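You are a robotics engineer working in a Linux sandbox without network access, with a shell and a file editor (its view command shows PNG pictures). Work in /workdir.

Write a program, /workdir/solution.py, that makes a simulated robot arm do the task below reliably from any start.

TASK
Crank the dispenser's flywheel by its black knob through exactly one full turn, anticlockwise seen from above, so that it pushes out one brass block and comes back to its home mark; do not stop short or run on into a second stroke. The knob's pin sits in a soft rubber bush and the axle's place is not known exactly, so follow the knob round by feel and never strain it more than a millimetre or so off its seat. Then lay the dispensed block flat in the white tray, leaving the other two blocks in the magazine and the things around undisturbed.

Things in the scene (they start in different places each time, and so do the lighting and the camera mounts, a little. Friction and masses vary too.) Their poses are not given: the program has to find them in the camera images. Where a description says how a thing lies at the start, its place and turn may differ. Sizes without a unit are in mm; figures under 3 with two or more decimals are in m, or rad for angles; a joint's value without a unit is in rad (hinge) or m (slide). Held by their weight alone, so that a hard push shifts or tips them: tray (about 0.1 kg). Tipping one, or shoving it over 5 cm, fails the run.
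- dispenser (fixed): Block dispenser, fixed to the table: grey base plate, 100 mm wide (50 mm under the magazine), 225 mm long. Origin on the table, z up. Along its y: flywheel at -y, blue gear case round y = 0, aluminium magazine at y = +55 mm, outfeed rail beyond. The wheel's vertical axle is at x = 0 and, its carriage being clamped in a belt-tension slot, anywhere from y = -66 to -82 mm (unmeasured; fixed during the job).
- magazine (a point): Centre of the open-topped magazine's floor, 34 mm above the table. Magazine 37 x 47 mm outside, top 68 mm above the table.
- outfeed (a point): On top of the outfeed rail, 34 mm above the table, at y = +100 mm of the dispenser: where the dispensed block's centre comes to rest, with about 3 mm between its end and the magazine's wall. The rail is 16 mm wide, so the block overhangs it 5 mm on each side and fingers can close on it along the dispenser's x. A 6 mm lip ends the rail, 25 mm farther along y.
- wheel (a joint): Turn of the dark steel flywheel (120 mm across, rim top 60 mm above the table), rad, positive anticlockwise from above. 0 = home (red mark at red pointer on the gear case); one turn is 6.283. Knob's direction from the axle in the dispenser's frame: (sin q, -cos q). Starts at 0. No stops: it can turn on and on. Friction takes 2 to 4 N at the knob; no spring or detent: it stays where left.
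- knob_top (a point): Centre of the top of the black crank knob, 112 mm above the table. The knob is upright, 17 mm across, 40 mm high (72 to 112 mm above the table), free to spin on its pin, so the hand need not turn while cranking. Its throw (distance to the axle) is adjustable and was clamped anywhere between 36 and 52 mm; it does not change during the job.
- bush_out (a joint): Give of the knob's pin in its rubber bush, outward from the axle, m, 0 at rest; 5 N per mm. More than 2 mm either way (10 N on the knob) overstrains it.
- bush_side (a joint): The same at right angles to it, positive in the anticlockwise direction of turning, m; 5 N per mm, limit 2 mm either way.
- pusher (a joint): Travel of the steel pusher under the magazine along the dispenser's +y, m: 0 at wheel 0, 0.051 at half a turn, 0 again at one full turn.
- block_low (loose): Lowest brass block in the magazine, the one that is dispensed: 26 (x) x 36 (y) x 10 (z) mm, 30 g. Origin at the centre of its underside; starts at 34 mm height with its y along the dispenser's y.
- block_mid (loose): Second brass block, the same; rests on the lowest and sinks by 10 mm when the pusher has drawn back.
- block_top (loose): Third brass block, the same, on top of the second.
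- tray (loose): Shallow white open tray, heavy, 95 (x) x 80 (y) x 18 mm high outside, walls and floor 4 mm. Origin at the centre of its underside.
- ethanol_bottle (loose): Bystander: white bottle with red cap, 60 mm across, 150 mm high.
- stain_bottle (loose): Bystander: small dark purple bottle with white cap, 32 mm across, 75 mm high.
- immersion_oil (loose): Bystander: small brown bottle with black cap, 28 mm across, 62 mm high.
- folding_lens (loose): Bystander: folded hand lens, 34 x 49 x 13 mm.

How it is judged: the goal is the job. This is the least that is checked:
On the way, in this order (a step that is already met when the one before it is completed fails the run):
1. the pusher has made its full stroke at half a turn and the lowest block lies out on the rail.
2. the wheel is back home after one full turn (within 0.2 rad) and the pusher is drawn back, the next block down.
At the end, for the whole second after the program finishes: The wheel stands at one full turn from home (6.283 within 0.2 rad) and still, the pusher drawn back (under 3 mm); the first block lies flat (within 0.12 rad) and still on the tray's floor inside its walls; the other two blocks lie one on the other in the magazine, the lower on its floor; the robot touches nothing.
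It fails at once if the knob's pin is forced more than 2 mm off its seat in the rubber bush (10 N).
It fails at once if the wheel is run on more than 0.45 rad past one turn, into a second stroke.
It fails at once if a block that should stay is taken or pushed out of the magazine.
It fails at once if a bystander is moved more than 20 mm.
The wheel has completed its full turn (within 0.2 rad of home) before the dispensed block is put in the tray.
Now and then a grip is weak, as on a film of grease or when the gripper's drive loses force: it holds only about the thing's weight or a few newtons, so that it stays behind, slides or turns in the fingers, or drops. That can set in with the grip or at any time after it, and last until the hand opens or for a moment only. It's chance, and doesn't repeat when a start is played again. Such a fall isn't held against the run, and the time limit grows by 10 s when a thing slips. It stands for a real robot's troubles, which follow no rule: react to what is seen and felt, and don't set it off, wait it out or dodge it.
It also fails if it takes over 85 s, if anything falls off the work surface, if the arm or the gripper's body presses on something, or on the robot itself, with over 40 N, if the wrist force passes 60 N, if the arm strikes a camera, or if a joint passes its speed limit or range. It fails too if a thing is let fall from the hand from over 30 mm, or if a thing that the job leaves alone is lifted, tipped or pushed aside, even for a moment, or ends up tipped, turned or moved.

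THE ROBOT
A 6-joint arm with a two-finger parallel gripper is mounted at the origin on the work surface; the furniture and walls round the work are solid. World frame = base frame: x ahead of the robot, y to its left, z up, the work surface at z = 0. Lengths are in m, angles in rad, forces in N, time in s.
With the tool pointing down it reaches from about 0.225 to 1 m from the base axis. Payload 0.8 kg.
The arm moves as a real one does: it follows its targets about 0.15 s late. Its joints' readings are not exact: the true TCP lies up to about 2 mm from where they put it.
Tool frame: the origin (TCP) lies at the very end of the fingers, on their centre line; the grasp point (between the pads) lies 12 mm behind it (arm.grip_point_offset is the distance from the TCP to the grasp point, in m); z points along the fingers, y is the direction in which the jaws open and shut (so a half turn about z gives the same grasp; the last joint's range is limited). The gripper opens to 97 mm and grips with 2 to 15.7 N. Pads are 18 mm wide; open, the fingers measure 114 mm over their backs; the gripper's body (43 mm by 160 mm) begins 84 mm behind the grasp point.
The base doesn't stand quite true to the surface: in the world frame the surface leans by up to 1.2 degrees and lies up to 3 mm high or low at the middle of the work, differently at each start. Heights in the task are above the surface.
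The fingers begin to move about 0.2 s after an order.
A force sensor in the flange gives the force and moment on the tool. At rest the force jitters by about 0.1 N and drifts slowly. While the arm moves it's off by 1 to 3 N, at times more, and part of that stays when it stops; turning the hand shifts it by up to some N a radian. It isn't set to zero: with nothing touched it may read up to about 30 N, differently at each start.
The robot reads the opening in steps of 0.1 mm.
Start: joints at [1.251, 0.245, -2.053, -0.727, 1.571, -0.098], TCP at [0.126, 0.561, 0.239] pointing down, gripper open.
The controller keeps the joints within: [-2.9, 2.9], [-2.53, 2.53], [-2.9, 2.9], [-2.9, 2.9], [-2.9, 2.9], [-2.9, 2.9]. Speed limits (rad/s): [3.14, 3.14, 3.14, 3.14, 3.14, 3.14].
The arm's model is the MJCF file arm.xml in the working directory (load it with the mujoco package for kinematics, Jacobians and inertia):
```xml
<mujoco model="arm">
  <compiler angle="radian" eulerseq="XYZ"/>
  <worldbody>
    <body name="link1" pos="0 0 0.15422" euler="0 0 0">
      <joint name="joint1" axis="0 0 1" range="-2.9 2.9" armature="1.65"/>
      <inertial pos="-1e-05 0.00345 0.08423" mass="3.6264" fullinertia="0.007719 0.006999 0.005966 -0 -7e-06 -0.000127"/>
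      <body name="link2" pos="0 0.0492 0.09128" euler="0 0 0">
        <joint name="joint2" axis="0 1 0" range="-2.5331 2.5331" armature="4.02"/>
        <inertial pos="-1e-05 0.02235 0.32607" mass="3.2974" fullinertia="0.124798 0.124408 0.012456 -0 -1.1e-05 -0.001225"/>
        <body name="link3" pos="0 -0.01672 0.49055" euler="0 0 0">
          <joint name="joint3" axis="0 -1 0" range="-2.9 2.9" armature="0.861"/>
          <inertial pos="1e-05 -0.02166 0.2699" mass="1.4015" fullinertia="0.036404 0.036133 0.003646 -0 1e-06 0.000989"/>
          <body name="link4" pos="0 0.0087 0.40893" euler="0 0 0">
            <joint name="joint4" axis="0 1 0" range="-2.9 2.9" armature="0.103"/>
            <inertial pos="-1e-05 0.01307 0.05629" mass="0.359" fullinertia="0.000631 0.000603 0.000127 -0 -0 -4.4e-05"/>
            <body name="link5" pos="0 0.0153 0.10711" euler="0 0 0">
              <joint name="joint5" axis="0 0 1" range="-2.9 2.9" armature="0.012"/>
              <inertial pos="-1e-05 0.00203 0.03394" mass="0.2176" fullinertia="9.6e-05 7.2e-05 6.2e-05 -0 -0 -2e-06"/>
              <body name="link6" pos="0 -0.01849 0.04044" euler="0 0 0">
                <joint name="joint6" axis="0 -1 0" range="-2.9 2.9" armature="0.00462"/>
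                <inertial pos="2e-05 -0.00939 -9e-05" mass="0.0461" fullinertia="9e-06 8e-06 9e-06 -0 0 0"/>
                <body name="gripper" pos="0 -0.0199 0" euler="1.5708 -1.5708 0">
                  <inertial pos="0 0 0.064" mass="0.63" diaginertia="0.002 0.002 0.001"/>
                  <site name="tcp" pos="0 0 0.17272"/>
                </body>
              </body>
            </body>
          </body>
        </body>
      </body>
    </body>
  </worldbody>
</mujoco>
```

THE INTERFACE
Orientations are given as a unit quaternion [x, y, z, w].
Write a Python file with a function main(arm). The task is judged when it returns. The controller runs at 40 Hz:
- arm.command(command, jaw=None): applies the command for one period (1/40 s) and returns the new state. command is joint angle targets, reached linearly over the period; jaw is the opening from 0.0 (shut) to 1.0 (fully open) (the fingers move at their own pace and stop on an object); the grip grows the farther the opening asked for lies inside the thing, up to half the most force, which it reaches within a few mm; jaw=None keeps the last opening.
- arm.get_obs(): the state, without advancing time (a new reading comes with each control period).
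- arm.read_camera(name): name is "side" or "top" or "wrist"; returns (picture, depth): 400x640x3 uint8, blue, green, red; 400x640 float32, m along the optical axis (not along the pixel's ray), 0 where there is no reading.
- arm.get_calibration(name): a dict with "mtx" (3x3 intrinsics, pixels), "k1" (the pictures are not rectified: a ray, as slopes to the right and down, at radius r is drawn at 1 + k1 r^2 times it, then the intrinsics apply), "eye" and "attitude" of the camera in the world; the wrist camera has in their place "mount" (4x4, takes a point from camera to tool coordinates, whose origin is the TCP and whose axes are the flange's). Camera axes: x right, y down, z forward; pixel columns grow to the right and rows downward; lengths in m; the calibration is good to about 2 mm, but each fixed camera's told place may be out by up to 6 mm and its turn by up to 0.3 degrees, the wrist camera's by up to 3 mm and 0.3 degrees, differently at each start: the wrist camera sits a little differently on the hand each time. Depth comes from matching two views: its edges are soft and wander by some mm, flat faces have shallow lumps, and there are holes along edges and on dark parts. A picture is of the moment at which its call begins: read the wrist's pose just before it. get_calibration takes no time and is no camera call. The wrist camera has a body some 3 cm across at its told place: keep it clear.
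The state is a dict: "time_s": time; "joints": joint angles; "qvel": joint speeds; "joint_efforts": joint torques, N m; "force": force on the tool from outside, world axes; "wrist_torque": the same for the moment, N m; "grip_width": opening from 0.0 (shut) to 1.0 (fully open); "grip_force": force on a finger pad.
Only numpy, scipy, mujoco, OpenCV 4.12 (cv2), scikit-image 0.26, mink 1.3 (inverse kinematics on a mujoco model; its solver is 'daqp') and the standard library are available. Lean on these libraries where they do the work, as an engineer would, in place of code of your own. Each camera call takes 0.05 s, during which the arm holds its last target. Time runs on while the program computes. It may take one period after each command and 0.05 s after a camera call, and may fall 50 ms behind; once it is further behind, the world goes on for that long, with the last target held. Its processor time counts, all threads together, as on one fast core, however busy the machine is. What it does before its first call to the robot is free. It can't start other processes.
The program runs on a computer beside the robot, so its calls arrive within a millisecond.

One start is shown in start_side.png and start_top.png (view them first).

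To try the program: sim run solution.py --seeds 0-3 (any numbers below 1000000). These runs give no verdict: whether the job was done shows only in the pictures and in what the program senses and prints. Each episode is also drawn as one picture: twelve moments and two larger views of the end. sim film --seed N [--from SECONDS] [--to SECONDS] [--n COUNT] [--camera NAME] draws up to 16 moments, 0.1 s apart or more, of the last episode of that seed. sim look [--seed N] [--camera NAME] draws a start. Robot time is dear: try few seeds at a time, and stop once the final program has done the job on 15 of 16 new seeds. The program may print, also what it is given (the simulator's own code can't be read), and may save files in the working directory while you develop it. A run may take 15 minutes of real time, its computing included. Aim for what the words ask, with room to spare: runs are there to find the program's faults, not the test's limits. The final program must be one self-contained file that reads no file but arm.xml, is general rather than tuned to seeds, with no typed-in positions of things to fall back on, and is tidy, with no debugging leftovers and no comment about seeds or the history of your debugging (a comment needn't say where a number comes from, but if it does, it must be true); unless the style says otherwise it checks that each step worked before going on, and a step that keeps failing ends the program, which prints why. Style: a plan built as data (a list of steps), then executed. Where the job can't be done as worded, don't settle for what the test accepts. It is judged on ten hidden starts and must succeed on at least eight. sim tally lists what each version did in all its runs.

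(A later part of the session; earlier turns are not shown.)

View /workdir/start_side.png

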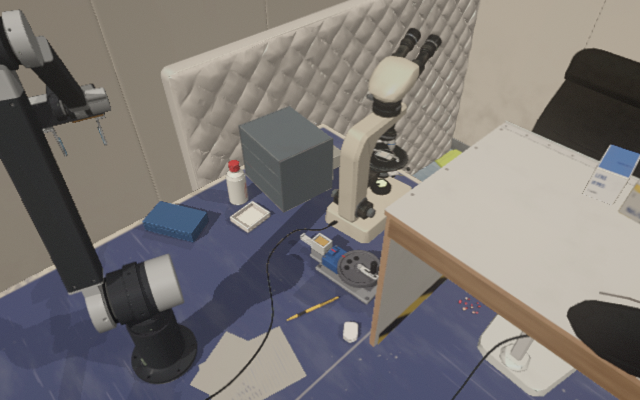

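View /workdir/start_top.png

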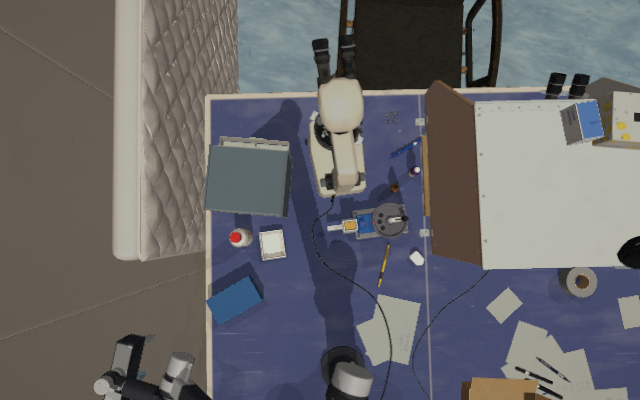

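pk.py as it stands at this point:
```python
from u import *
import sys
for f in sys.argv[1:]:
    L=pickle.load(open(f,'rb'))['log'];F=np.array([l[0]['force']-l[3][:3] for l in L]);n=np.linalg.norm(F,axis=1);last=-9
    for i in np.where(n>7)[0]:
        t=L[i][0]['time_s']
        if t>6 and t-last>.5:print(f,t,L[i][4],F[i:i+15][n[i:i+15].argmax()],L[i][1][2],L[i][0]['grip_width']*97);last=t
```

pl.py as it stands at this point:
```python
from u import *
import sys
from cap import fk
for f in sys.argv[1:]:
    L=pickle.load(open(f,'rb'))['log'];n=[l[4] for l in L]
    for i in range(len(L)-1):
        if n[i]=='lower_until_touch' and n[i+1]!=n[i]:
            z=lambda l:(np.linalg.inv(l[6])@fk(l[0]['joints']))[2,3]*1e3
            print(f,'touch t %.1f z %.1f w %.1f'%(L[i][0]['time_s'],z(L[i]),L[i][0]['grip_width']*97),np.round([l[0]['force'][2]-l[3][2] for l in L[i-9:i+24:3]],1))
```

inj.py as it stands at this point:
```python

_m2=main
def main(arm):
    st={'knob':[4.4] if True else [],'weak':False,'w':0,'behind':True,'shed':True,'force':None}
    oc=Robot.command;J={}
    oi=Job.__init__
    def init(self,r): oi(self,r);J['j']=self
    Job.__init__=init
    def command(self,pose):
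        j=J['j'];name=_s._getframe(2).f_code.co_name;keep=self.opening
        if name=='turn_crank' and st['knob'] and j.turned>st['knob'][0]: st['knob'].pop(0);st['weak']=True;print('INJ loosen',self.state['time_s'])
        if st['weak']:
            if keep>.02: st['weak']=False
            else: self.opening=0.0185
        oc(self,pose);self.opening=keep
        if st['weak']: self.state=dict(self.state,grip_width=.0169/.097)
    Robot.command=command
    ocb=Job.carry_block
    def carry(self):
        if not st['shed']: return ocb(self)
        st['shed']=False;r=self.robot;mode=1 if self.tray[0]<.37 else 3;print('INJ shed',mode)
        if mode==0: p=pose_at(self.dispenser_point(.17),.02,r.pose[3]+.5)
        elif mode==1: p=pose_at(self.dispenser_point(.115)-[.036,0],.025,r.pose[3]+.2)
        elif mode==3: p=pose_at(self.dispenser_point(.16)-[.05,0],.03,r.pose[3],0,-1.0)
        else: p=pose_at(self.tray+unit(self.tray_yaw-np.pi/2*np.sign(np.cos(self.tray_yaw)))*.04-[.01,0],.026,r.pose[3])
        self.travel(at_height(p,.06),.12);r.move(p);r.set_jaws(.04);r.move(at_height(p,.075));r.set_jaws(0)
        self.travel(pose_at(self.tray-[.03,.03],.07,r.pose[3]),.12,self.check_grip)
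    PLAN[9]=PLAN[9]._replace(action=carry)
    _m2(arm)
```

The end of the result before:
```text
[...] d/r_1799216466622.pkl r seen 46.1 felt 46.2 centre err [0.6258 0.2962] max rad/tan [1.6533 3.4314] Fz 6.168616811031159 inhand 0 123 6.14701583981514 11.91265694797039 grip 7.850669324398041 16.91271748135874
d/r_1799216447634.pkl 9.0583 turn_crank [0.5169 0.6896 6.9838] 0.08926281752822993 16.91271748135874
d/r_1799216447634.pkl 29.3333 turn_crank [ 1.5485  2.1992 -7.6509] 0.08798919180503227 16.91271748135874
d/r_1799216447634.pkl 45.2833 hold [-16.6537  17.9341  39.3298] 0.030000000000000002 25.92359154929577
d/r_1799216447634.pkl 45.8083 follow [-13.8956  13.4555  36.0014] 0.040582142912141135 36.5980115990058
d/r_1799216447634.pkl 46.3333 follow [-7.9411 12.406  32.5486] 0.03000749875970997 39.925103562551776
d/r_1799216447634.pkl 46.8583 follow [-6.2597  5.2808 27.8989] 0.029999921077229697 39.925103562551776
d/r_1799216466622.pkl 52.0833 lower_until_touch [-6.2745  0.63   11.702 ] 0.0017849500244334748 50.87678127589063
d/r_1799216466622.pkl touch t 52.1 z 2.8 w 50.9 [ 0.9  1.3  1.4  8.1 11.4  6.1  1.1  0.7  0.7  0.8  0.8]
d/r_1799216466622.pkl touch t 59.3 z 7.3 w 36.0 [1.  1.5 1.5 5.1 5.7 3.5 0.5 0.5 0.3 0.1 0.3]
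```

```bash
cd /workdir; cat > inj2.py <<'E'

_m2=main
def main(arm):
    st={'n':0}
    oc=Robot.command
    def command(self,pose):
        keep=self.opening
        if keep==0 and _s._getframe(2).f_code.co_name=='follow':
            st['n']+=1
            if 2<st['n']<14:self.opening=.03
        oc(self,pose);self.opening=keep
    Robot.command=command
    def carry(self):
        self.block=self.block._replace(size=np.array([.036,.01]));Job.carry_block(self)
    PLAN[9]=PLAN[9]._replace(action=carry)
    _m2(arm)
E
sed -i 's/_getframe(2)/_getframe(1)/' inj2.py; cat dev.py inj2.py > devi.py; sim run devi.py --seeds 16 | sed -e 's/np.float64//g' -e 's/array//g'; F=$(ls d/r_*|tail -1); python an.py $F;python pk.py $F; python pl.py $F
```

```bash
cd /workdir; sed -n '1,62p;385,900p' solution.py; awk 'length>110' solution.py
```

```text
seed 16: ran (54.73 s, 0.35 s of it while the program computed)
  peaks (forces smoothed over 0.04 s; joint_speed as a share of its limit): {'wrist_N': 4.67, 'joint_speed': 0.41}
  printed:
      0.0 s  done: survey the bench
      2.1 s  done: measure the tray
      4.3 s  done: measure the dispenser
      9.1 s  done: grip the knob
     34.6 s  done: turn the crank
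     36.0 s  done: check that the wheel is home
     37.4 s  done: check that a block came out
     37.9 s  done: find the block
     41.1 s  done: pick up the block
     44.7 s  done: carry the block
     52.9 s  done: lay the block down
     53.3 s  done: check the tray
    The wheel is home and the block lies in the tray.
    axle [ 0.5083 -0.2192] home 1.5083775167989386 knob [ 0.5053 -0.2701] turned 6.285578062400857 yaw 1.5783775167989385 tray [0.416  0.2855] Block(xy=([0.4146, 0.2844]), top=(0.013904592271745102), yaw=(1.4275693928415631), size=([0.0351, 0.0252]), tilt=(0.0017000727137974272)) ['measure_dispenser 79', 'measure_dispenser 18', 'viewpoint 31', 'choose_grasp 16', '[ 0.52  -0.041  0.035  1.496 -0.3    0.     0.039]', 'choose_place 24']
    d/r_1799216614802.pkl
seed 16 drawn, picture: /workdir/pics/film_32_16.png
1 run
d/r_1799216614802.pkl r seen 51.0 felt 51.2 centre err [-0.0551 -0.0446] max rad/tan [1.7699 3.3426] Fz 4.400766230834771 inhand 0 126 6.039062514901161 7.296375464648008 grip 7.850825786590576 16.91271748135874
d/r_1799216614802.pkl touch t 51.4 z 15.2 w 26.8 [-0.3  0.4  1.6  2.9  2.7  3.2  2.1  0.8 -0.1 -0.6 -0.9]
```

```text
"""Crank the dispenser through one turn, then lay the dispensed block in the tray.

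The job is the list PLAN at the end of the file. Everything is planned in the table's
frame (z = 0 on the measured surface). A hand pose is the vector (x, y, z, yaw, lean,
pitch): yaw points to the wrist camera's side of the hand, lean tilts the jaw axis and
pitch tilts about it. Units are m, rad, N and s.
"""
from collections import Counter
from typing import Callable, NamedTuple, Optional

import cv2
import mink
import mujoco
import numpy as np
from scipy.interpolate import CubicSpline
from scipy.optimize import least_squares
from scipy.spatial import cKDTree
from scipy.spatial.transform import Rotation

DT = 1 / 40
TURN = 2 * np.pi

# The things.
WHEEL_RADIUS, WHEEL_TOP = 0.060, 0.060
KNOB_RADIUS, KNOB_TOP = 0.0085, 0.112
KNOB_ROUNDING = 0.002           # how far below its top the knob's outline is seen
THROW_RANGE = (0.036, 0.052)
AXLE_TO_ORIGIN = 0.074          # middle of the belt-tension slot
MAGAZINE_Y, OUTFEED_Y, RAIL_TOP = 0.055, 0.100, 0.034
BLOCK_WIDTH, BLOCK_LENGTH, BLOCK_HEIGHT = 0.026, 0.036, 0.010
BLOCK_FACES = [(BLOCK_LENGTH, BLOCK_WIDTH, BLOCK_HEIGHT),      # two sides, and the third
               (BLOCK_LENGTH, BLOCK_HEIGHT, BLOCK_WIDTH),
               (BLOCK_WIDTH, BLOCK_HEIGHT, BLOCK_LENGTH)]
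TRAY_SIZE, TRAY_TOP, TRAY_WALL = np.array([0.095, 0.080]), 0.018, 0.004

# The robot.
JAW_SPAN, FINGER_THICKNESS, PAD_WIDTH = 0.097, 0.0085, 0.018
FLANGE_TO_TCP = 0.1727
JOINT6_LIMIT = 2.7
JOINT_TRAVEL = np.array([1.0, 2.3, 2.3])        # of the busiest joint per rad of yaw, lean, pitch
# Each joint's dry friction divided by its servo's stiffness, and the servos' integral
# rate, fitted to joint efforts recorded in free motion (joint 5 is taken to be like 6).
FRICTION_ANGLE = np.array([3.9, 5.0, 4.9, 2.1, 2.0, 2.0]) * 1e-3
INTEGRAL_RATE = 4.0
INTEGRAL_HOLD = 4.8             # the servos stop integrating while the hand presses this hard

# How the work is done.
SURVEY_HEIGHT = 0.24
CLEARANCE = 0.018               # wanted between the hand and the furniture
BUMP_FORCE = 15.0
TURN_SPEED = 0.9
KNOB_HOVER, KNOB_GRIP = KNOB_TOP + 0.020, KNOB_TOP - 0.024
KNOB_OPENING = 0.032
CRANK_SPEED = 0.018             # between the pauses for looking at the knob
SPRING = np.array([0.04, 0.04, 0.07]) * 1e-3    # m that the hand gives at once per N
CREEP = np.array([0.50, 0.50, 0.07]) * 1e-3     # m/s that it goes on yielding per N
KNOB_LIFT = np.array([0, 0, 1.0])               # a light pull keeps clear of INTEGRAL_HOLD
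SLIP_LIMIT = 0.0025
HOME_TOLERANCE = 0.07
CARRY_HEIGHT = 0.055
APPROACH = 0.055                # straight run-in to the block

    def cells(self, xy):
        index = np.round((xy - self.CORNER) / self.CELL).astype(int)
        return tuple(np.moveaxis(np.clip(index, 0, np.array(self.SHAPE) - 1), -1, 0))

    def add(self, points):
        np.maximum.at(self.close_up, self.cells(points[:, :2]), points[:, 2])
        self.redraw()

    def align_overhead(self, shift):
        self.overhead[:, :2] += shift
        self.redraw()

    def redraw(self):
        self.height, self.distance = self.close_up.copy(), {}
        np.maximum.at(self.height, self.cells(self.overhead[:, :2]), self.overhead[:, 2])

    def gaps(self, poses, part):
        """For each pose, the sideways distance from a part to anything as high as it is."""
        poses = np.atleast_2d(poses)
        points = part @ attitude(poses).transpose(0, 2, 1) + poses[:, None, :3]
        levels = np.clip((points[..., 2] / self.LEVEL).astype(int) - 1, 0, self.LEVELS)
        gaps = np.empty(levels.shape)
        for level in np.unique(levels):
            if level not in self.distance:
                free = (self.height <= level * self.LEVEL).astype(np.uint8)
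                self.distance[level] = cv2.distanceTransform(free, cv2.DIST_L2, 5) * self.CELL
            gaps[levels == level] = self.distance[level][self.cells(points[levels == level, :2])]
        return gaps.min(1)

    def clearance(self, poses, part):
        return self.gaps(poses, part).min()


# ------------------------------------------------------------------------------- robot

class Robot:
    def __init__(self, arm):
        model = mujoco.MjModel.from_xml_path("arm.xml")
        self.target, self.measured = mink.Configuration(model), mink.Configuration(model)
        self.reach = mink.FrameTask("tcp", "site", position_cost=1.0, orientation_cost=0.5)
        self.arm = arm
        self.cameras = {name: Camera(arm.get_calibration(name)) for name in ("top", "wrist")}
        self.mount = np.array(arm.get_calibration("wrist")["mount"], float)
        self.state = arm.get_obs()
        self.target.update(self.state["joints"])
        self.opening = JAW_SPAN
        self.drag, self.drag_taken_up = np.zeros(6), np.zeros(6)
        self.zero = self.wrench()
        self.set_table(np.eye(4))

    def set_table(self, table):
        self.table = table
        tool = self.tool(self.target)
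        angles = (Rotation.from_matrix(tool[:3, :3]) * POINT_DOWN.inv()).as_euler("ZXY")
        self.pose = np.r_[tool[:3, 3], angles]

    def tool(self, configuration):
        tool = configuration.get_transform_frame_to_world("tcp", "site").as_matrix()
        return np.linalg.inv(self.table) @ tool

    def true_tool(self):
        self.measured.update(self.arm.get_obs()["joints"])
        return self.tool(self.measured)

    @property
    def width(self):
        return self.state["grip_width"] * JAW_SPAN

    def command(self, pose):
        """One period towards the pose.

        A joint that reverses would stick until its servo had wound up against the friction,
        leaving the hand 2 mm off its path. A fading offset supplies that torque at once.
        """
        before = self.target.q.copy()
        self.reach.set_target(mink.SE3.from_matrix(self.table @ frame(attitude(pose), pose[:3])))
        for _ in range(2):
            self.target.integrate_inplace(mink.solve_ik(self.target, [self.reach], DT, "daqp", 1e-9), DT)
        self.drag = np.clip(self.drag + (self.target.q - before) / 2e-4, -1, 1)
        offset = 0.9 * FRICTION_ANGLE * self.drag - self.drag_taken_up
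        if self.tip_force()[2] < INTEGRAL_HOLD:
            self.drag_taken_up += offset * INTEGRAL_RATE * DT
        self.pose = pose.copy()
        self.state = self.arm.command(self.target.q + offset, self.opening / JAW_SPAN)

    def wrench(self):
        return np.r_[self.state["force"], self.state["wrist_torque"]]

    def hold(self, seconds):
        """Stand still; returns the mean wrench."""
        readings = []
        for _ in range(round(seconds / DT)):
            self.command(self.pose)
            readings.append(self.wrench())
        return np.mean(readings, axis=0)

    def tare(self):
        self.hold(0.3)
        self.zero = self.hold(0.3)

    def tip_force(self):
        """Force on the pads of the upright hand. Sideways, the moment is the quieter reading."""
        wrench, lever = self.wrench() - self.zero, FLANGE_TO_TCP - self.arm.grip_point_offset
        from_moment = np.array([-wrench[4], wrench[3]]) / lever
        return np.r_[0.5 * (from_moment + wrench[:2]), wrench[2]]

    def set_jaws(self, opening):
        self.opening = opening
        self.hold(0.3)
        for _ in range(60):
            before = self.width
            self.hold(2 * DT)
            if abs(self.width - before) < 0.0003:
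                break

    def follow(self, path, speed, watch=None):
        """Move smoothly through the poses at a mean speed, backing off from a bump."""
        steps = np.diff(path, axis=0)
        lengths, turns = np.linalg.norm(steps[:, :3], axis=1), abs(steps[:, 3:]) @ JOINT_TRAVEL
        times = np.r_[0, np.cumsum(np.hypot(lengths / speed, turns / TURN_SPEED) + 1e-6)]
        pose_by_share = CubicSpline(times / times[-1], path)
        count = int(max(times[-1], 2.4 * np.sqrt(lengths.sum()), 0.3) / DT)
        start_force, trail = self.state["force"], []
        for t in np.arange(1, count + 1) / count:
            trail.append(self.pose)
            self.command(pose_by_share(t ** 3 * (10 - 15 * t + 6 * t * t)))
            if np.linalg.norm(self.state["force"] - start_force) > BUMP_FORCE:
                for pose in trail[:-20:-1]:
                    self.command(pose)
                raise StepFailed("the hand bumped into something")
            if watch:
                watch()

    def move(self, goal, speed=0.1, watch=None):
        self.follow(curve(self.pose, goal), speed, watch)

    def lower_until_touch(self, lowest):
        """Creep down until something resists; says whether it did."""
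        self.tare()
        pressing = drift = 0.0
        while self.pose[2] > lowest:
            self.command(at_height(self.pose, self.pose[2] - 0.006 * DT))
            pressing += 0.5 * (self.tip_force()[2] - pressing)
            drift += 0.02 * (pressing - drift)
            if pressing - drift > 2.5 or pressing > 5:
                self.unload()
                return True
        return False

    def unload(self):
        """Rise from a touch just far enough to stop pressing."""
        z = self.true_tool()[2, 3] + 0.0005
        for rise in np.arange(0, 0.002, 0.003 * DT):
            self.command(at_height(self.pose, z + rise))
            if self.tip_force()[2] < 2:
                break

    def look_from_top(self):
        calibration = self.arm.get_calibration("top")
        pose = frame(Rotation.from_quat(calibration["attitude"]).as_matrix(), calibration["eye"])
        return View(self.cameras["top"], pose, *self.arm.read_camera("top"))

    def look(self):
        self.hold(0.4)
        pose = self.true_tool() @ self.mount
        return View(self.cameras["wrist"], pose, *self.arm.read_camera("wrist"))

    def look_in_hand(self):
        """The wrist camera's points in the tool's frame."""
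        view = View(self.cameras["wrist"], self.mount, *self.arm.read_camera("wrist"))
        return view.points.reshape(-1, 3).T

    def centre_camera(self):
        """Correct the camera's sideways place so that it sees the open pads symmetrically."""
        x, y, z = self.look_in_hand()
        faces = (abs(x) < 0.004) & (abs(z + 0.03) < 0.015) & (abs(abs(y) - self.width / 2) < 0.006)
        sides = [y[faces & (y * sign > 0)] for sign in (-1, 1)]
        require(min(map(len, sides)) > 30, "the wrist camera does not see the pads")
        self.mount[1, 3] -= np.mean([np.median(side) for side in sides])

    def footprint(self):
        """Points on the table under the arm and the hand."""
        data = self.target.data
        joints = np.vstack([np.zeros(3), data.xpos[1:], data.site_xpos])
        return np.linspace(joints[:-1, :2], joints[1:, :2], 8).reshape(-1, 2)


# --------------------------------------------------------------------------------- job

class Job:
    """The steps of the plan, and what they find out."""

    def __init__(self, robot):
        self.robot = robot
        self.obstacles = Obstacles()
        self.tray = self.tray_yaw = None
        self.axle = self.home = None    # home: bearing from the axle to the pointer
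        self.knob = self.crank_yaw = None
        self.turned = 0.0
        self.stack_top = None
        self.block = self.block_near = None
        self.held = False

    # Getting about.

    def route(self, start, goal, opening):
        """The path with the least detour, towards the base or upwards, that keeps the hand clear."""
        tips = np.vstack([fingers(opening), slab((-0.018, 0.018), (-0.01, 0.01), 0)])
        inward = -unit(bearing(start[:2] + goal[:2]))
        routes = []
        for rise in (0, 0.03, 0.06, 0.1, 0.15, 0.2):
            for pull in (0, 0.015, 0.03, 0.05, 0.08, 0.12):
                path = curve(start, goal, pose_at(pull * inward, rise, 0))
                from_ends = np.linalg.norm(path[:, None, :3] - path[[0, -1], :3], axis=2)
                under_way = from_ends.min(1) > 0.015
                spare, least = np.inf, np.inf
                for part in (HAND_BODY, tips):
                    gaps = self.obstacles.gaps(path, part)
                    # Near a tight end, no more room can be asked for than that end has.
                    wanted = np.minimum((gaps[[0, -1]] - 0.004 + 0.1 * from_ends).min(1), CLEARANCE)
                    spare = min(spare, (gaps - wanted).min())
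                    least = min(least, gaps[under_way].min(initial=np.inf))
                if least > 0.002:
                    if spare >= 0:
                        return path
                    routes.append((spare, path))
        require(routes, "there is no clear way for the hand")
        return max(routes, key=lambda route: route[0])[1]

    def travel(self, goal, speed=0.25, watch=None):
        robot = self.robot
        robot.follow(self.route(robot.pose, goal, max(robot.width, robot.opening)), speed, watch)

    def roomiest(self, options, poses_of, limit=lambda option: np.inf, enough=CLEARANCE):
        """The first option that leaves the hand's body its clearance, or else the nearest to that."""
        room = []
        for option in options:
            room.append(min(self.obstacles.clearance(poses_of(option), HAND_BODY), limit(option)))
            if room[-1] >= enough:
                return option
        require(max(room, default=0) > 0.002, "there is no room for the hand")
        return options[int(np.argmax(room))]

    def yaws_near(self, xy, preferred, offsets):
        """Yaws that the last joint can reach at a place, the nearest to the preferred first."""
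        ahead = bearing(xy) - 0.12
        turns = wrap(preferred + np.asarray(offsets) - ahead)
        return sorted(ahead + turns[abs(turns) < JOINT6_LIMIT], key=lambda yaw: abs(yaw - preferred))

    def look_and_map(self):
        view = self.robot.look()
        self.map(view)
        return view

    def map(self, view):
        points = view.points[view.solid() & (view.points[..., 2] > RAIL_TOP + 0.016)]
        x, y, z = transform(np.linalg.inv(self.robot.true_tool()), points).T
        points = points[(abs(x) > 0.028) | (abs(y) > 0.09) | (z > 0.015)]
        points[points[:, 2] > 0.22, 2] += 0.2       # a tall thing may go on up out of the picture
        self.obstacles.add(points)

    def dispenser_point(self, y):
        return self.axle + (AXLE_TO_ORIGIN + y) * unit(self.home)

    def in_magazine(self, block):
        return np.linalg.norm(block.xy - self.dispenser_point(MAGAZINE_Y)) < 0.02 and block.top > 0.04

    def stack_height(self, view):
        """Height of the top block in the magazine."""
        offset = along(view.points[..., :2], self.dispenser_point(MAGAZINE_Y), self.home)
        heights = view.points[(abs(offset) < 0.008).all(-1) & is_brass(view.picture), 2]
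        require(len(heights) > 20, "no block is to be seen in the magazine")
        return np.median(heights)

    # Finding things.

    def survey(self):
        view = self.robot.look_from_top()
        view = view.seen_from(find_table(view, 0.004))
        self.axle, self.home = find_wheel(view.survey_patch(0.003, WHEEL_TOP), 0.003)
        self.tray, self.tray_yaw = find_tray(view.survey_patch(0.004, TRAY_TOP), 0.004,
                                             np.radians(np.arange(0, 180, 10)))
        points = view.points[view.solid() & (view.points[..., 2] > KNOB_TOP + 0.015)]
        from_robot = cKDTree(self.robot.footprint()).query(points[:, :2], distance_upper_bound=0.2)[0]
        self.obstacles.overhead = points[from_robot > 0.15]
        self.obstacles.redraw()

    def measure_tray(self):
        robot = self.robot
        spot = self.tray - 0.04 * unit(bearing(self.tray))
        self.travel(pose_at(spot, SURVEY_HEIGHT, self.yaws_near(spot, self.home, [0, np.pi])[0]), 0.3)
        robot.centre_camera()
        view = robot.look()
        table = find_table(view, 0.0015)
        robot.set_table(robot.table @ table)
        view = view.seen_from(table)
        self.tray, self.tray_yaw = find_tray(view.patch(self.tray, 0.1, 0.0015, TRAY_TOP), 0.0015,
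                                             self.tray_yaw + np.radians(np.arange(-12, 13, 2)))
        self.map(view)

    def measure_dispenser(self):
        def spot(yaw):
            return pose_at(self.axle + 0.01 * unit(self.home), KNOB_HOVER + 0.04, yaw)

        self.travel(spot(self.roomiest(self.yaws_near(self.axle, self.home, np.arange(-6, 7) * 0.07), spot)), 0.3)
        view = self.look_and_map()
        axle = find_axle(view, self.axle)
        self.obstacles.align_overhead(axle - self.axle)
        self.axle = axle
        self.home = find_pointer(view, self.axle)
        self.knob = find_knob(view, self.axle)
        self.stack_top = self.stack_height(view)
        circle = self.axle + np.linalg.norm(self.knob - self.axle) * unit(np.linspace(0, TURN, 36)).T
        self.crank_yaw = self.roomiest(
            self.yaws_near(self.axle, self.home, np.arange(-12, 13) * 0.035),
            lambda yaw: [pose_at(xy, KNOB_GRIP, yaw) for xy in circle])

    # Cranking.

    def read_wheel(self):
        """From above the knob, see where it is and so how far the wheel has turned."""
        robot = self.robot
        if robot.pose[2] < KNOB_HOVER - 0.001:
            robot.set_jaws(KNOB_OPENING)
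            robot.opening = 0.05
            robot.move(at_height(robot.pose, KNOB_HOVER))
        else:
            robot.opening = 0.05
            robot.move(pose_at(self.knob, KNOB_HOVER, self.crank_yaw))
        self.knob = find_knob(robot.look(), self.axle)
        self.turned += wrap(bearing(self.axle - self.knob) - self.home - self.turned)

    def grip_knob(self):
        """Close on the knob slowly, yielding so that it centres the hand."""
        robot = self.robot
        self.read_wheel()
        robot.opening = KNOB_OPENING
        robot.move(pose_at(self.knob, KNOB_HOVER - 0.005, self.crank_yaw))
        robot.move(at_height(robot.pose, KNOB_GRIP))
        robot.opening = 2 * KNOB_RADIUS + 0.005
        robot.tare()
        rest = robot.pose[:3].copy()
        for _ in range(round(2.2 / DT)):
            robot.opening = max(robot.opening - (0.005 if robot.opening > 0.015 else 0.02) * DT, 0.006)
            force = robot.tip_force()
            rest += CREEP * force * DT
            robot.command(np.r_[rest + SPRING * force, robot.pose[3:]])
        require(abs(robot.width - 2 * KNOB_RADIUS) < 0.003 and robot.state["grip_force"] > 1,
                "the fingers did not close on the knob")

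    def knob_in_hand(self):
        """Where the knob's near side lies across the pads, or None if the depth has a gap there."""
        x, y, z = self.robot.look_in_hand()
        side = (abs(y) < 0.004) & (abs(z + 0.008) < 0.010) & (abs(x) < 0.025)
        return np.median(x[side]) if side.sum() > 20 else None

    def turn_crank(self):
        """Lead the knob round the seen circle, letting the radius and height yield to its push."""
        robot = self.robot
        seat, width = self.knob_in_hand(), robot.width
        spoke = self.knob - self.axle
        radius, z = np.linalg.norm(spoke), robot.pose[2]
        centre, zero_bearing = robot.pose[:2] - spoke, bearing(spoke) - self.turned
        sense = np.sign(TURN - self.turned)
        goal = TURN + sense * 0.015     # the bush's give leaves the wheel a little behind the knob
        speed, force, ticks = 0.0, np.zeros(3), 0
        while (left := sense * (goal - self.turned) * radius) > 0:
            outward = unit(zero_bearing + self.turned)
            force += 0.5 * (robot.tip_force() + KNOB_LIFT - force)
            radial, against = along(force[:2], 0, bearing(outward)) * [1, -sense]
            require(max(abs(radial), against) < 7.5, "the knob resists too much")
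            ease = np.clip(min((4.0 - abs(radial)) / 2.5, (7.0 - against) / 2), 0.05, 1)
            speed = min(speed + 0.015 * DT, CRANK_SPEED * ease, np.sqrt(0.03 * left) + 0.001)
            self.turned += sense * speed * DT / radius
            radius += CREEP[0] * radial * DT
            z += CREEP[2] * force[2] * DT
            xy = centre + (radius + SPRING[0] * radial) * unit(zero_bearing + self.turned)
            robot.command(pose_at(xy, z + SPRING[2] * force[2], self.crank_yaw))
            require(abs(robot.width - width) < 0.0015, "the grip on the knob gave way")
            ticks += 1
            if ticks % 6 == 0 and (place := self.knob_in_hand()) is not None:
                seat = place if seat is None else seat
                require(abs(place - seat) < SLIP_LIMIT, "the knob slid in the fingers")
        robot.hold(0.3)

    def check_home(self):
        self.read_wheel()
        require(abs(self.turned - TURN) < HOME_TOLERANCE, f"the wheel stands at {self.turned:.2f} rad")

    # The block.

    def check_outfeed(self):
        robot = self.robot
        robot.opening = 0.06
        self.block_near = self.dispenser_point(OUTFEED_Y)
        self.travel(self.viewpoint(self.dispenser_point((MAGAZINE_Y + OUTFEED_Y) / 2), 0.115))
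        sunk = self.stack_top - self.stack_height(self.look_and_map())
        require(abs(sunk - BLOCK_HEIGHT) < 0.004, "the stack in the magazine has not sunk by one block")

    def viewpoint(self, xy, z):
        """A pose near a place from which the wrist camera sees it."""
        inward = -unit(bearing(xy))
        yaws = self.yaws_near(xy, self.robot.pose[3], np.arange(-4, 5) * 0.35)
        tips = fingers(self.robot.opening)
        return self.roomiest([pose_at(xy - 0.03 * unit(yaw) + pull * inward, z + rise, yaw)
                              for rise in (0, 0.04, 0.1) for yaw in yaws for pull in (0, 0.02, 0.04, 0.06)],
                             lambda pose: pose, lambda pose: self.obstacles.clearance(pose, tips))

    def spot_block(self):
        self.view = self.look_and_map()
        loose = [block for block in find_blocks(self.view) if not self.in_magazine(block)]
        return min(loose, key=lambda block: np.linalg.norm(block.xy - self.block_near), default=None)

    def find_block(self):
        """See the loose block from close by, searching from higher up if it has fallen."""
        robot = self.robot
        if robot.pose[2] < 0.085:
            robot.move(at_height(robot.pose, 0.09))
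        robot.opening = max(robot.opening, 0.06)
        block = self.spot_block()
        for place in (self.block_near, self.dispenser_point(OUTFEED_Y), self.tray, self.block_near - [0.1, 0]):
            if block is not None:
                break
            robot.opening = JAW_SPAN
            self.travel(self.viewpoint(place, 0.16))
            block = self.spot_block()
        require(block is not None, "the dispensed block is not to be seen")
        self.block_near = block.xy
        if np.linalg.norm(block.xy - robot.pose[:2]) > 0.1 or robot.pose[2] - block.top > 0.1:
            self.travel(self.viewpoint(block.xy, block.top + 0.07))
            block = self.spot_block()
            require(block is not None, "the block was lost from view")
        self.block, self.block_near = block, block.xy

    def block_is_raised(self):
        return self.block.top > RAIL_TOP

    def choose_grasp(self):
        """A pose and opening that fit the fingers beside the block, leaning away from tall things."""
        block = self.block
        tip = block.top - BLOCK_HEIGHT + 0.001
        points = self.view.points[self.view.solid()]
        points = points[(np.linalg.norm(points[:, :2] - block.xy, axis=1) < 0.06)
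                        & (points[:, 2] > max(tip, 0) + 0.003) & (points[:, 2] < self.robot.pose[2] - 0.02)]
        points = points[(abs(along(points[:, :2], block.xy, block.yaw)) > block.size / 2 + 0.003).any(1)]
        neighbours = cKDTree(points[:, :2])
        sides = [(0, block.size[1]), (np.pi / 2, block.size[0])][int(block.on_edge):]
        steepest = 0.4 if self.block_is_raised() else 0.1     # or a finger would meet the table first
        leans = sorted(np.arange(-steepest, steepest + 0.01, 0.05), key=abs)
        options = [(advanced(pose_at(block.xy, block.top - BLOCK_HEIGHT / 2, yaw, lean), 0.0045), width + play)
                   for play in (0.014, 0.007) for turn, width in sides
                   for yaw in sorted(self.yaws_near(block.xy, block.yaw + turn, [0, np.pi]),
                                     key=lambda yaw: abs(yaw - self.robot.pose[3]))
                   for lean in leans]

        def finger_room(option):
            pose, opening = option
            tips = fingers(opening) @ attitude(pose).T + pose[:3]
            return 4 * neighbours.query(tips[:, :2])[0].min()

        return self.roomiest(options, lambda option: [option[0], at_height(option[0], tip + 0.03),
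                                                      advanced(option[0], -APPROACH)], finger_room, 0.012)

    def overhang(self):
        """How much farther than a flat block the block in hand reaches beyond the fingertips."""
        return BLOCK_WIDTH if self.block.on_edge else 0.0

    def check_grip(self):
        self.held = self.robot.width > BLOCK_HEIGHT - 0.003
        require(self.held, "the block slipped from the fingers")
        self.block_near = self.robot.pose[:2]

    def pick_block(self):
        robot = self.robot
        grasp, opening = self.choose_grasp()
        robot.opening = opening
        self.travel(advanced(grasp, -APPROACH), 0.15)
        if self.block_is_raised():
            robot.move(grasp, 0.06)
            robot.hold(0.15)
        else:
            robot.move(at_height(grasp, grasp[2] + 0.005 + 0.03 * abs(grasp[4])), 0.06)
            robot.lower_until_touch(grasp[2] - 0.001)
        robot.set_jaws(0.0)
        if not BLOCK_WIDTH - 0.003 < robot.width < BLOCK_LENGTH + 0.004:
            robot.set_jaws(opening)
            raise StepFailed("the fingers missed the block")
        off_magazine = 0.005 * unit(bearing(grasp[:2] - self.dispenser_point(MAGAZINE_Y)))
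        height = max(grasp[2] + 0.025, CARRY_HEIGHT + self.overhang())
        robot.move(pose_at(grasp[:2] + off_magazine, height, *grasp[3:]), 0.05, self.check_grip)
        robot.hold(0.2)
        self.check_grip()

    def choose_place(self, yaw_now, width):
        """A pose on the tray's floor, as central as the things around the tray allow."""
        # A block picked up on its edge is set down so steeply that it falls flat.
        pitch = -0.5 if self.block.on_edge else 0.0
        load = np.vstack([fingers(width + 0.006),
                          slab((-BLOCK_LENGTH / 2, BLOCK_LENGTH / 2), (-width / 2, width / 2), 0)])
        shifts = [np.zeros(2)] + [r * unit(a) for r in (0.007, 0.014) for a in np.arange(8) * TURN / 8]
        places = [pose_at(self.tray + shift, TRAY_WALL, yaw, 0, pitch) for shift in shifts
                  for yaw in self.yaws_near(self.tray, yaw_now, np.arange(-20, 21) * 0.15)]
        places.sort(key=lambda pose: abs(pose[3] - yaw_now) + 80 * np.linalg.norm(pose[:2] - self.tray))

        def wall_room(pose):
            outline = along((load @ attitude(pose).T + pose[:3])[:, :2], self.tray, self.tray_yaw)
            return 2.5 * (TRAY_SIZE / 2 - TRAY_WALL - abs(outline)).min()

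        return self.roomiest(places, lambda pose: [pose, at_height(pose, 0.09)], wall_room)

    def carry_block(self):
        """Bring the block over the tray, low down so that it has not far to fall if it slips."""
        place = self.choose_place(self.robot.pose[3], self.robot.width)
        self.travel(at_height(place, CARRY_HEIGHT + self.overhang()), 0.12, self.check_grip)

    def lay_block(self):
    return refine_circle(view, centre, WHEEL_RADIUS, np.nanmedian(patch.height[rim]), np.linspace(0, TURN, 120))
        self.travel(spot(self.roomiest(self.yaws_near(self.axle, self.home, np.arange(-6, 7) * 0.07), spot)), 0.3)
        for place in (self.block_near, self.dispenser_point(OUTFEED_Y), self.tray, self.block_near - [0.1, 0]):
        options = [(advanced(pose_at(block.xy, block.top - BLOCK_HEIGHT / 2, yaw, lean), 0.0045), width + play)
```

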